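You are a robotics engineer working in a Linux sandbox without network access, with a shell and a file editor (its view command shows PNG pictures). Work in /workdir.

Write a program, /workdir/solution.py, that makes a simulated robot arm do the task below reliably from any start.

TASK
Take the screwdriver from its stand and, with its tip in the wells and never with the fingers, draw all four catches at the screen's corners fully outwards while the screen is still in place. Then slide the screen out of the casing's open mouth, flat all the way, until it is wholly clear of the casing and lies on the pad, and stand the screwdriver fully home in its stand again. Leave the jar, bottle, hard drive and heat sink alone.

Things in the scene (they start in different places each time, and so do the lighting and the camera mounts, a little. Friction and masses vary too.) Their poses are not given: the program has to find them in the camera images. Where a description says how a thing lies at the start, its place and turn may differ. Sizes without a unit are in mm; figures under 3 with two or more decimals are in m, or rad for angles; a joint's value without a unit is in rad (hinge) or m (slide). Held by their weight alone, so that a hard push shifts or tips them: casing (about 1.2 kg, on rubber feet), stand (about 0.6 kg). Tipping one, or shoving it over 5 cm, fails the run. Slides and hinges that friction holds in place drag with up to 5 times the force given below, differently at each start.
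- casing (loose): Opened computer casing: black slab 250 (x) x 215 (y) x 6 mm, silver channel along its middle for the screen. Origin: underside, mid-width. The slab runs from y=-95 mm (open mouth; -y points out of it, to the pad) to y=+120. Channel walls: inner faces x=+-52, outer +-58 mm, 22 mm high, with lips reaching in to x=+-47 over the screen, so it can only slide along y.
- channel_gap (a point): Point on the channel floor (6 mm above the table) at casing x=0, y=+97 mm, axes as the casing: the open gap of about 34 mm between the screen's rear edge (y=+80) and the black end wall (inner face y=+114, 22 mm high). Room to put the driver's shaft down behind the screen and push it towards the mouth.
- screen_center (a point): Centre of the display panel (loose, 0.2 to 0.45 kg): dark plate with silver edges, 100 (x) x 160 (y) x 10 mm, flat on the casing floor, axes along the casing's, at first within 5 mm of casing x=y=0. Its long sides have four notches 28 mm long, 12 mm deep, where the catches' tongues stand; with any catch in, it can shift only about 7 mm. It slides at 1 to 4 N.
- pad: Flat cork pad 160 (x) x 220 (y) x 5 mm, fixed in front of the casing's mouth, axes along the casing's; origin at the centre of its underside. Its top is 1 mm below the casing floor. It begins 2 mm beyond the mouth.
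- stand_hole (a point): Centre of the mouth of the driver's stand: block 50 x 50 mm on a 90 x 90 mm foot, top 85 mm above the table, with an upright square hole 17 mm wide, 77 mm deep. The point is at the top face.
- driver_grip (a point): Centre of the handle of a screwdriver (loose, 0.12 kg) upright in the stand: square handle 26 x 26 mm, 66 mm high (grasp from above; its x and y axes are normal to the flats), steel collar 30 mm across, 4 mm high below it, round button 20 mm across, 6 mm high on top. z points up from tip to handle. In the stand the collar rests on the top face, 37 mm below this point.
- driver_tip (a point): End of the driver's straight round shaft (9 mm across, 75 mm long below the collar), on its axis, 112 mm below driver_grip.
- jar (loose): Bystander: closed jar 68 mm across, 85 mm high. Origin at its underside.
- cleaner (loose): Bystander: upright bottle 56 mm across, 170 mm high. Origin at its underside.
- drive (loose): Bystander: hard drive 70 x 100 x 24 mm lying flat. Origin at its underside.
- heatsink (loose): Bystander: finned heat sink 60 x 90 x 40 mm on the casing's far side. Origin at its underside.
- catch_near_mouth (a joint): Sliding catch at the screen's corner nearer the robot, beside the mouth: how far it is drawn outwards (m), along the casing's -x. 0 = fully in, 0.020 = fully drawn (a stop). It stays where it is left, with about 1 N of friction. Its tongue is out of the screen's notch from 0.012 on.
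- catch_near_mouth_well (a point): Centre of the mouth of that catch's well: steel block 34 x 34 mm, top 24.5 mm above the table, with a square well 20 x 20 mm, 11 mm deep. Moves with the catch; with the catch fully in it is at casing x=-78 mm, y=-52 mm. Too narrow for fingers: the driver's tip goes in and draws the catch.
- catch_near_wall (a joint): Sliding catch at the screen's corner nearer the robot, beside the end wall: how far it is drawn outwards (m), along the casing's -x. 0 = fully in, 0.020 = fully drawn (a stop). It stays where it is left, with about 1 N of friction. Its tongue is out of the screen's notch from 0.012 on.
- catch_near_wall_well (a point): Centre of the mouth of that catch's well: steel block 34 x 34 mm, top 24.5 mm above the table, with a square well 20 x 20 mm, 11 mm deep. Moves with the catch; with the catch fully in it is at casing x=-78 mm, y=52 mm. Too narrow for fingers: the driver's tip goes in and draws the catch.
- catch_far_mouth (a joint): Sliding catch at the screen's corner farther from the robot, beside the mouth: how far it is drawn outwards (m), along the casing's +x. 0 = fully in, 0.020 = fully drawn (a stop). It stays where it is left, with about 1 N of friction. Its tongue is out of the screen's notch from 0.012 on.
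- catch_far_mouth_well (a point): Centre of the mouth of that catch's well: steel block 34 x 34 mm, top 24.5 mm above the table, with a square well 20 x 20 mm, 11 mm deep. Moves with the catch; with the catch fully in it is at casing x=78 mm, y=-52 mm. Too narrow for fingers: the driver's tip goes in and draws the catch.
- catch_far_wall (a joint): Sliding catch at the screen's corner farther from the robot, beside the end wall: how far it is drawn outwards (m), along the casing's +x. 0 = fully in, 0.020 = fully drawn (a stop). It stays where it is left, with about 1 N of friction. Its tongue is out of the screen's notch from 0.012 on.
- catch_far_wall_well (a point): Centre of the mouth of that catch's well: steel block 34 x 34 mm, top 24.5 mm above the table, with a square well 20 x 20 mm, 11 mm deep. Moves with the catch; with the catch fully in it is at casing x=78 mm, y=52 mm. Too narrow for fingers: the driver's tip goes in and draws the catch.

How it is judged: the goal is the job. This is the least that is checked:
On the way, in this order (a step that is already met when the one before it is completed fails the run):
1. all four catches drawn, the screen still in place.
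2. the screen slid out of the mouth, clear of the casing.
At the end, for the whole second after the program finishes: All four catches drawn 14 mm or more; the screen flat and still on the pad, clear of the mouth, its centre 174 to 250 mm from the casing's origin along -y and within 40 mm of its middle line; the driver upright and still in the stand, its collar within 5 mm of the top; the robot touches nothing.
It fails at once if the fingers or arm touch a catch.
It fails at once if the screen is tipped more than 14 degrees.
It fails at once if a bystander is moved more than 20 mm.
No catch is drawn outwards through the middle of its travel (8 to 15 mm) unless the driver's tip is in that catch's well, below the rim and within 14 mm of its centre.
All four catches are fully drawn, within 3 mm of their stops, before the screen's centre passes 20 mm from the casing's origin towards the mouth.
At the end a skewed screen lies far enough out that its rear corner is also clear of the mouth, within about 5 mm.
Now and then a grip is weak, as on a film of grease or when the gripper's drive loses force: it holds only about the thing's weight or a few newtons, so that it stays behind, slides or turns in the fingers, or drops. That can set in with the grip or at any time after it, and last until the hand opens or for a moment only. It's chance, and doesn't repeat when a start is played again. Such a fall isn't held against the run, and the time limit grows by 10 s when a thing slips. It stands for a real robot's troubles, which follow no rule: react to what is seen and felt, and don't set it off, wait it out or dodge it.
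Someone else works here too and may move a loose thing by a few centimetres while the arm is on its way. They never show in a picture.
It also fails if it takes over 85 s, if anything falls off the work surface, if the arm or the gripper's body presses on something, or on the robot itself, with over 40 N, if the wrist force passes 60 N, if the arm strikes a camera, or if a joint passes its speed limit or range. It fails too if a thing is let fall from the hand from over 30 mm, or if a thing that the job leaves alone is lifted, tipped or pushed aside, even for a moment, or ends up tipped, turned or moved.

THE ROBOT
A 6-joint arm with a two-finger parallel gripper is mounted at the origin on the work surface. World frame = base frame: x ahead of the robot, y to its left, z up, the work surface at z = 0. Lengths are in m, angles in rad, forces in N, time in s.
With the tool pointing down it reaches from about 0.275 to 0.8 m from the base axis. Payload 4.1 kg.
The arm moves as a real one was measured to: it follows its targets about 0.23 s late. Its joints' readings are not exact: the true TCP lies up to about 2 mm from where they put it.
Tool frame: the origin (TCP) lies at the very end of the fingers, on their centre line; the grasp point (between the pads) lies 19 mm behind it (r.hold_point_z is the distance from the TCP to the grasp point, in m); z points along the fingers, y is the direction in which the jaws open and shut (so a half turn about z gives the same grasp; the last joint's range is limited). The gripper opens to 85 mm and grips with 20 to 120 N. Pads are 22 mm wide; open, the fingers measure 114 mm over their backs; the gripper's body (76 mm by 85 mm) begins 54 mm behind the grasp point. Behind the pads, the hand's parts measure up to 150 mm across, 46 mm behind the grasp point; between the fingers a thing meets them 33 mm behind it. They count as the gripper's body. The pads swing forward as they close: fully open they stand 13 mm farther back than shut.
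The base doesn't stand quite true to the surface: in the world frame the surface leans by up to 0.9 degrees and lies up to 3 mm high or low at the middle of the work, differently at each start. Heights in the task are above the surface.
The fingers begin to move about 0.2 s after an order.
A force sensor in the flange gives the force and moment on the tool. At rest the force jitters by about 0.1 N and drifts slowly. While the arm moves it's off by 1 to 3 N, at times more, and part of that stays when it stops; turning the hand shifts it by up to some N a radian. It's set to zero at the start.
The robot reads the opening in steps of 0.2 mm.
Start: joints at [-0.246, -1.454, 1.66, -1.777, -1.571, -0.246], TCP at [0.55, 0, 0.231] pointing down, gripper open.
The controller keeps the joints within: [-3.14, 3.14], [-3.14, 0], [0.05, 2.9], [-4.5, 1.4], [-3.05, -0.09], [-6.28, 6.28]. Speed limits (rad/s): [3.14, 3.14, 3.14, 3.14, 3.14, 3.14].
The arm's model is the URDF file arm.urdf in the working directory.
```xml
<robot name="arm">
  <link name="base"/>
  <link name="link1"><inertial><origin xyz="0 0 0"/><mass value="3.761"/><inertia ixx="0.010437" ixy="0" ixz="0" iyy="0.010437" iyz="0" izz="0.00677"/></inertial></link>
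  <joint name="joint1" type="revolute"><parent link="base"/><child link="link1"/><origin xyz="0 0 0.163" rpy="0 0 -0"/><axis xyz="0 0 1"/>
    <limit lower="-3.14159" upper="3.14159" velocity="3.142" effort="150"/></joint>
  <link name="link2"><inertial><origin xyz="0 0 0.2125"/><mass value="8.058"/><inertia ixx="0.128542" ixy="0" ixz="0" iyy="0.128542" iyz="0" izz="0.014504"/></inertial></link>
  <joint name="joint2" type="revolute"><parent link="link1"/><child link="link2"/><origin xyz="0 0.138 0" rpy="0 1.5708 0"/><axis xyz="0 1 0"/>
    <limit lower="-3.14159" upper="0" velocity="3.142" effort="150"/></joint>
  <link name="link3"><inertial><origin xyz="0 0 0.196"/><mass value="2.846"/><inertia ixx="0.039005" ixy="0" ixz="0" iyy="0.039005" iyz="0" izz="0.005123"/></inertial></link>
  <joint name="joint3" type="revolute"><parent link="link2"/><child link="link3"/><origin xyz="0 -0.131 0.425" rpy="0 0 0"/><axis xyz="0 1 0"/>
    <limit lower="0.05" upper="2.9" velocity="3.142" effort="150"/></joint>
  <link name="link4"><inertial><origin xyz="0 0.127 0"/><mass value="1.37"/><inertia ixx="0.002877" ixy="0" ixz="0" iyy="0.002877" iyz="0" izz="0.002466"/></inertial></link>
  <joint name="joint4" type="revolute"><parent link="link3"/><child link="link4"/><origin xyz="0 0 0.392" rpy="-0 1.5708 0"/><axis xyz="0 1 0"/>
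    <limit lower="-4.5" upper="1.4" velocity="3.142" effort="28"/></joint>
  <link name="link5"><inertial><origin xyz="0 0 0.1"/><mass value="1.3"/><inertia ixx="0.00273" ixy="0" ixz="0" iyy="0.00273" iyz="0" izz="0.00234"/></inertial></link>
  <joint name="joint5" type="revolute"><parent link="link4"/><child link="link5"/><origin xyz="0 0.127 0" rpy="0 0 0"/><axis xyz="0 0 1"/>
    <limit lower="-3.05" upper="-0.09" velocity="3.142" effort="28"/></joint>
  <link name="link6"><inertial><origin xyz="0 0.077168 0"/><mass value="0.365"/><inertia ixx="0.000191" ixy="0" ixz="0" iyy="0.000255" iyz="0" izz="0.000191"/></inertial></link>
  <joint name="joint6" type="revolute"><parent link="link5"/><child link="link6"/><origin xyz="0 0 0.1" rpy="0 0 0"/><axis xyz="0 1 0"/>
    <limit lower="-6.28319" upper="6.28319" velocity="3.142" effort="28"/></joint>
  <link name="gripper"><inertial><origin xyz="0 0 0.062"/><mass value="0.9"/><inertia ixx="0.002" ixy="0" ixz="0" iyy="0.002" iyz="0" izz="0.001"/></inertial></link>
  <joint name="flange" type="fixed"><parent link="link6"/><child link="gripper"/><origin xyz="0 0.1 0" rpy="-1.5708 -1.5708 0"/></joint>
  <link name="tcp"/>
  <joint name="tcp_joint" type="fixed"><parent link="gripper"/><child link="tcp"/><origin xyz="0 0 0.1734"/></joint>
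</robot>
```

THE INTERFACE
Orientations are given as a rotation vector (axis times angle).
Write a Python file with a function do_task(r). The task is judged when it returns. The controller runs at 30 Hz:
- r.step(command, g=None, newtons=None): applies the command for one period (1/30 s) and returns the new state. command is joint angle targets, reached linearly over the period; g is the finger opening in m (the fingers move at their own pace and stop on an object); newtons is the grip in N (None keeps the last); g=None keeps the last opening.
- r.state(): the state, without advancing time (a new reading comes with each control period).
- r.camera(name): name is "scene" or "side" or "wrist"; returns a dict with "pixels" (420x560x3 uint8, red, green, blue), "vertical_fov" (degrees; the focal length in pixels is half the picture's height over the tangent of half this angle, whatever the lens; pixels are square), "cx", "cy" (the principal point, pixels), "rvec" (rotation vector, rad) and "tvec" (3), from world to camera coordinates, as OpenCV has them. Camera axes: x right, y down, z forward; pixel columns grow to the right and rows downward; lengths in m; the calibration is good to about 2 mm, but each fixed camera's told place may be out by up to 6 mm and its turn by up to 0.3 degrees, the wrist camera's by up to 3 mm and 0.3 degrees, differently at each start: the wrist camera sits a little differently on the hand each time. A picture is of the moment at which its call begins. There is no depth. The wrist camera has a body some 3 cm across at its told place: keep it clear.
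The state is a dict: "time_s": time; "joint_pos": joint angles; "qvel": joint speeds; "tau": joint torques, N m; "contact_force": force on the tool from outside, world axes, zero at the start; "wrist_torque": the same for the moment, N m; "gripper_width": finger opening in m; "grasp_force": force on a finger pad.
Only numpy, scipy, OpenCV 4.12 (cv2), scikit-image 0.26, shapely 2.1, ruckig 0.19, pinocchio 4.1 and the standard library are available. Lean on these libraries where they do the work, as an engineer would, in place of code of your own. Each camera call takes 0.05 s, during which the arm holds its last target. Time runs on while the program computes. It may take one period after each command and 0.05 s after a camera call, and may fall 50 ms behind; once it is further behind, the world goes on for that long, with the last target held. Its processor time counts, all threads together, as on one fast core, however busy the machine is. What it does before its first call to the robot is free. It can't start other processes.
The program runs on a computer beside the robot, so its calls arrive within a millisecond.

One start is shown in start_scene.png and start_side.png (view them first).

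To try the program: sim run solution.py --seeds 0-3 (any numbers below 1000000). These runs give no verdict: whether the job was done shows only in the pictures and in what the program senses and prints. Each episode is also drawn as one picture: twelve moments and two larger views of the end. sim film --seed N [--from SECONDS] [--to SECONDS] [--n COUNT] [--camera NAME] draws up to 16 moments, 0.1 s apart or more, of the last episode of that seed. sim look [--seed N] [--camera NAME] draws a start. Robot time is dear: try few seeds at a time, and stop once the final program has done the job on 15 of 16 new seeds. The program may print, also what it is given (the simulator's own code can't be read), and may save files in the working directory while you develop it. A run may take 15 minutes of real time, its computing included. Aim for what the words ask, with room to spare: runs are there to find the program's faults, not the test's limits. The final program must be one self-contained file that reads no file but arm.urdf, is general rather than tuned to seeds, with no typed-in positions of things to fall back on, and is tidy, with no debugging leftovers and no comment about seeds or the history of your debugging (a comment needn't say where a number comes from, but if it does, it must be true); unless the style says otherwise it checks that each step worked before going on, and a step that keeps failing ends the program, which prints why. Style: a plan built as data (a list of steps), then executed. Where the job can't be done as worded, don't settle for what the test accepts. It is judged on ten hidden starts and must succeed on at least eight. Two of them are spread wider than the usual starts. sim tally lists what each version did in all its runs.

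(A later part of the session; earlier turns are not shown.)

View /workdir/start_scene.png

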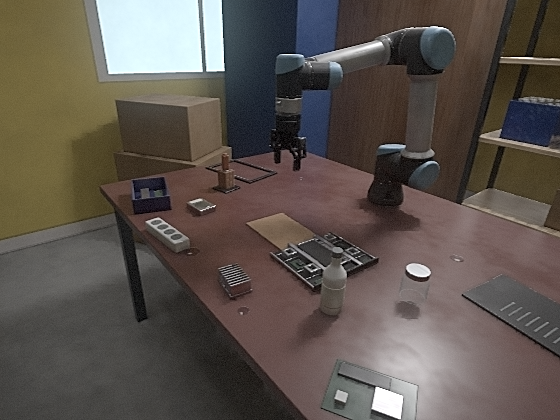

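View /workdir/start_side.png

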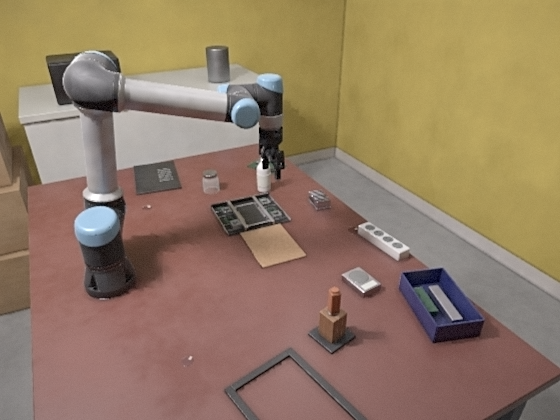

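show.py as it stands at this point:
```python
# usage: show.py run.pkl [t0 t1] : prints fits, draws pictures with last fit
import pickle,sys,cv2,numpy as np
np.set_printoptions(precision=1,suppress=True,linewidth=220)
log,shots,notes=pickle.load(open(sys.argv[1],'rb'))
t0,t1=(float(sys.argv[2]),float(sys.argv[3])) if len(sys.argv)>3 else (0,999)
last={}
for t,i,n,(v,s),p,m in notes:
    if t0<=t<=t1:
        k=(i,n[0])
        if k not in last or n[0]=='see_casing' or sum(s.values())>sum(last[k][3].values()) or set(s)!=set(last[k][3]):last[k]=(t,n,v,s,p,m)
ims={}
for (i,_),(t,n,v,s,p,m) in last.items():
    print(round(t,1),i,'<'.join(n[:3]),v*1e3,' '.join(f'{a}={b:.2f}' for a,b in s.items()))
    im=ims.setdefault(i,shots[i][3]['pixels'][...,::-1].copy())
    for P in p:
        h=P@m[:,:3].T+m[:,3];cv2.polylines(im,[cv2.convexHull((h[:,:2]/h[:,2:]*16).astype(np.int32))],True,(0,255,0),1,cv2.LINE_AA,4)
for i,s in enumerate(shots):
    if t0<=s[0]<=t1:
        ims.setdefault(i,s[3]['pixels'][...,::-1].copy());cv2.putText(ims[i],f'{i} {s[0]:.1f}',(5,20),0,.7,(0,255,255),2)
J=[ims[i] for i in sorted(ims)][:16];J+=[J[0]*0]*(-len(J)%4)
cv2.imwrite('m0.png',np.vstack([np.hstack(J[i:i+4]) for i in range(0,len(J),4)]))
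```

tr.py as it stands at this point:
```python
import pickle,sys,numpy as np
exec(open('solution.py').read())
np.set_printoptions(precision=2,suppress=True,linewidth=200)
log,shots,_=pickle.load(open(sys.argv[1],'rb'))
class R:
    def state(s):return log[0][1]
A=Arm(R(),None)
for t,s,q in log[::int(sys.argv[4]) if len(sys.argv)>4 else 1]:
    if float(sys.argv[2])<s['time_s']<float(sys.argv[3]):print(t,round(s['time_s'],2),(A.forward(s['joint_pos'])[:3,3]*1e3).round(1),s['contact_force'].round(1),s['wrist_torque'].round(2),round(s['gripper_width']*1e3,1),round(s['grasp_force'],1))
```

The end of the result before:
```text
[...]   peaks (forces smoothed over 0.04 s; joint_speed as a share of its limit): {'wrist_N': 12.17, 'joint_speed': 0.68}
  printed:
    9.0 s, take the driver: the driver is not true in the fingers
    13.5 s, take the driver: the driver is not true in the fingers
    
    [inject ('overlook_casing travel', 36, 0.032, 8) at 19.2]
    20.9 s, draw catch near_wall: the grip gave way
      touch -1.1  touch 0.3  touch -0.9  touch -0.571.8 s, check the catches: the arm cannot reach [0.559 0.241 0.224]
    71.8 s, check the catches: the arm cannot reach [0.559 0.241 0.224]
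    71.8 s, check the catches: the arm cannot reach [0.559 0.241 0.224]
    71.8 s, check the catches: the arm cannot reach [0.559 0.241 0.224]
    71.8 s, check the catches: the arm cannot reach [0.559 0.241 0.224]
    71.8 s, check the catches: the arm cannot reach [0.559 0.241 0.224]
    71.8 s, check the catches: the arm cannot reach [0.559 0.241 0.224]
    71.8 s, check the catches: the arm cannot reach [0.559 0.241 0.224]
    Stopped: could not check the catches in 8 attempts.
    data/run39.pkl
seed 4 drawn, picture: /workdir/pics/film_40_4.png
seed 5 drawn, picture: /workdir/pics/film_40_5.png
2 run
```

```bash
cd /workdir; python - <<'E'
import pickle,numpy as np
for f in (37,38,39):
    log=pickle.load(open(f'data/run{f}.pkl','rb'))[0];Q=np.array([s['joint_pos'] for _,s,_ in log]);print(Q[-1].round(2),Q.min(0).round(2),Q.max(0).round(2))
E
python show.py data/run37.pkl 10 42; cp m0.png m1.png; echo; python show.py data/run38.pkl 10 30;python tr.py data/run38.pkl 18.3 19.4 2; cp m0.png m2.png; echo; python show.py data/run39.pkl 4 42
```

View /workdir/m0.png

View /workdir/m1.png

View /workdir/m2.png

```text
[ 0.11 -0.99  1.26 -1.85 -1.56  4.76] [-0.92 -1.6   1.14 -3.65 -2.06 -1.66] [ 0.44 -0.97  2.37 -1.41 -1.29  6.12]
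[ 0.11 -0.5   0.52 -0.62 -1.78 -0.22] [-0.3  -1.52  0.52 -2.03 -1.78 -2.35] [ 0.44 -0.5   1.76 -0.62 -1.2   0.44]
[ 0.18 -1.02  1.31 -1.86 -1.55  5.03] [-1.03 -1.67  1.3  -3.7  -2.06 -1.33] [ 0.31 -1.    2.34 -1.45 -1.29  6.13]
11.2 8 fit_grip<search_grip<measure_grip [ 1.9  1.1 -0.8  0.  -1.1  0. ] handle=0.42 button=0.00 collar=0.06 shaft=0.25
13.5 9 fit_grip<search_grip<measure_grip [ -12.     1.4   32.7   -9.9 -461.2    0. ] handle=0.44 button=0.00 collar=0.12 shaft=0.00
14.3 10 fit_grip<search_grip<measure_grip [ -13.5    1.4   32.1  -10.5 -445.4    0. ] handle=0.43 button=0.00 collar=0.17 shaft=0.00
15.2 11 fit_grip<search_grip<measure_grip [ -14.9    1.2   31.5   -6.6 -443.2    0. ] handle=0.42 button=0.00 collar=0.00 shaft=0.00
16.0 12 fit_grip<search_grip<measure_grip [ -16.8    1.2   30.8   -3.7 -457.2    0. ] handle=0.40 button=0.00 collar=0.00 shaft=0.00
16.8 13 fit_grip<search_grip<measure_grip [ -18.7    1.2   29.7   -1.7 -473.3    0. ] handle=0.36 button=0.00 collar=0.00 shaft=0.00
18.7 14 fit_grip<search_grip<measure_grip [ -19.2    1.5   24.3  -10.8 -436.6    0. ] handle=0.20 button=0.00 collar=0.12 shaft=0.00
24.6 17 find_fallen<pick_up<hold_driver [ 562.   271.6   31.1 2236.1  106.  1509.4] handle=0.82 button=0.61 collar=0.77 shaft=0.36
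29.8 18 fit_grip<search_grip<measure_grip [ -9.    0.9  11.8  -3.3 987.3  36.4] handle=0.56 button=0.27 collar=0.81 shaft=0.52
32.8 19 fit_grip<look<look_in_any_grip [ -8.5   0.6  11.  -14.1 937.  -39. ] handle=0.57 button=0.42 collar=0.60 shaft=0.65
32.8 19 see_stand<enter_stand<put_in_stand [ 515.8 -324.8   -7.1    8.7   -9.1   26.7    0.     0.     0. ] hole=1.00 block shading=0.92 block=0.98 foot=0.95
35.2 20 fit_grip<look<look_in_any_grip [ -8.    0.4  10.2 -14.6 930.5 -29.3] handle=0.59 button=0.42 collar=0.87 shaft=0.93

14.0 10 find_fallen<pick_up<hold_driver [ 619.    37.4   20.3 5144.    14.1 1305.4] handle=0.75 button=0.83 collar=0.65 shaft=0.75
19.0 11 fit_grip<search_grip<measure_grip [ -24.4    2.2   18.1  -14.   938.8 -105.3] handle=0.52 button=0.22 collar=0.50 shaft=0.86
21.7 12 fit_grip<search_grip<measure_grip [ -34.6    2.     9.9   17.5 1038.8   76.6] handle=0.44 button=0.00 collar=0.67 shaft=0.80
22.6 13 fit_grip<search_grip<measure_grip [-32.    1.4   2.8  -2.9 834.8  95.8] handle=0.40 button=0.00 collar=0.82 shaft=0.72
23.2 14 fit_grip<search_grip<measure_grip [ -30.3    1.4   15.6    8.8 1066.6  -34.9] handle=0.39 button=0.00 collar=0.81 shaft=0.84
24.0 15 fit_grip<look<regrip [ -30.3    1.5   15.6    8.9 1064.7  -42.7] handle=0.47 button=0.00 collar=0.80 shaft=0.86
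close_on 18.37 [614.   49.2  22.8] [ 4.7 -0.6 -1.4] [-0.79 -0.7  -0.04] 41.9 0.0
close_on 18.43 [614.   49.2  22.7] [ 4.7 -0.4 -1.4] [-0.78 -0.7  -0.03] 41.9 0.0
close_on 18.5 [614.   49.2  22.7] [ 4.6 -0.4 -1.3] [-0.79 -0.72 -0.04] 38.5 0.0
close_on 18.57 [614.   49.2  22.7] [ 4.8 -0.6 -1.3] [-0.79 -0.71 -0.02] 28.7 0.0
close_on 18.63 [614.3  49.1  22.8] [ 6.9 -0.5 -0.9] [-0.79 -1.17 -0.25] 24.5 78.3
move 18.7 [614.3  49.1  22.8] [ 6.7 -0.7 -1.2] [-0.82 -1.19 -0.27] 24.5 78.3
move 18.77 [614.2  49.2  22.9] [ 5.2 -0.3  0.1] [-0.59 -0.54 -0.15] 24.2 86.8
move 18.83 [614.   49.2  23.3] [ 4.4 -0.1 -2.8] [-0.86 -0.69 -0.06] 24.5 71.4
move 18.9 [613.8  49.2  26. ] [ 4.1 -0.9 -3.7] [-1.   -0.84 -0.02] 25.1 40.8
move 18.97 [614.1  49.1  30.1] [ 5.1 -0.3 -0.6] [-0.79 -0.74 -0.06] 25.2 39.0
move 19.03 [614.2  49.1  29.6] [ 4.6 -0.2 -2.3] [-0.9  -0.79 -0.04] 25.2 38.9
regrip 19.31 [613.9  49.2  25. ] [ 4.9 -0.3 -2. ] [-0.85 -0.78 -0.1 ] 25.2 38.8
regrip 19.38 [613.8  49.2  24.7] [ 5.1 -0.3 -1.6] [-0.85 -0.79 -0.08] 25.2 38.8

4.9 4 see_stand<confirm_in_stand<take_from_stand [ 473.4 -388.3  -11.3   20.    -0.7 1306.7    0.1    0.5   65.4] button=0.73 handle=0.56 block shading=0.77 block=0.85 foot=0.94
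5.8 5 see_stand<take_from_stand<hold_driver [ 473.2 -388.5  -10.    19.6    6.7 1310.     0.4   -5.    95.2] button=0.29 handle=0.25 block shading=0.76 block=0.91 foot=0.88
6.4 6 see_stand<take_from_stand<hold_driver [ 480.  -390.2   -9.7   19.5    5.9 1311.7    0.7    1.2   77.4] button=0.37 handle=0.28 block shading=0.41 block=0.49 foot=0.58
8.2 7 fit_grip<take_from_stand<hold_driver [-8.9  1.7  7.  -0.4 60.6  0. ] handle=0.36 button=0.45 collar=0.52
9.9 8 see_stand<confirm_in_stand<take_from_stand [ 473.4 -388.1  -10.7   19.9    0.9 1308.2    0.4    0.5   79.4] button=0.69 handle=0.59 block shading=0.83 block=0.86 foot=0.86
10.9 9 see_stand<take_from_stand<hold_driver [ 474.1 -388.7  -10.4   20.     9.4 1312.6    1.    -3.5  173.7] button=0.34 handle=0.23 block shading=0.45 block=0.58 foot=0.82
12.7 10 fit_grip<take_from_stand<hold_driver [-6.8  1.1  6.3  0.4 29.   0. ] handle=0.27 button=0.25 collar=0.47
14.5 11 see_stand<confirm_in_stand<take_from_stand [ 473.5 -388.1  -10.7   19.8    0.1 1308.8    0.1    0.4 1657.4] button=0.70 handle=0.59 block shading=0.85 block=0.85 foot=0.82
15.4 12 see_stand<take_from_stand<hold_driver [ 473.2 -388.5   -9.9   19.1    5.8 1310.8    0.9   -4.   225.2] button=0.24 handle=0.18 block shading=0.71 block=0.94 foot=0.86
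17.2 13 fit_grip<take_from_stand<hold_driver [-6.4  1.6  4.7  0.3 25.5  0. ] handle=0.50 button=0.13 collar=0.82
18.0 14 fit_grip<look<take_from_stand [-6.4  1.4  3.6 -0.1 33.2  0. ] handle=0.48 button=0.49 collar=0.65
24.7 17 find_fallen<pick_up<hold_driver [ 466.3  -85.5    9.9 1797.    79.6 1643.6] handle=0.58 button=0.45 collar=0.85 shaft=0.56
30.0 18 fit_grip<search_grip<measure_grip [-24.7   0.5  -4.9  -3.9 949.1 -12. ] handle=0.53 button=0.00 collar=0.77 shaft=0.46
33.0 19 fit_grip<look<look_in_any_grip [-24.9   0.2  -4.5  -7.5 951.  -62.6] handle=0.60 button=0.00 collar=0.94 shaft=0.54
33.0 19 see_stand<enter_stand<put_in_stand [ 474.  -388.6  -13.    21.9    2.1 1309.6    0.     0.     0. ] hole=1.00 block shading=1.00 block=0.81 foot=1.00
35.4 20 fit_grip<look<look_in_any_grip [-24.5   0.3  -5.1  -6.1 948.9 -34.2] handle=0.59 button=0.00 collar=0.81 shaft=0.89
```

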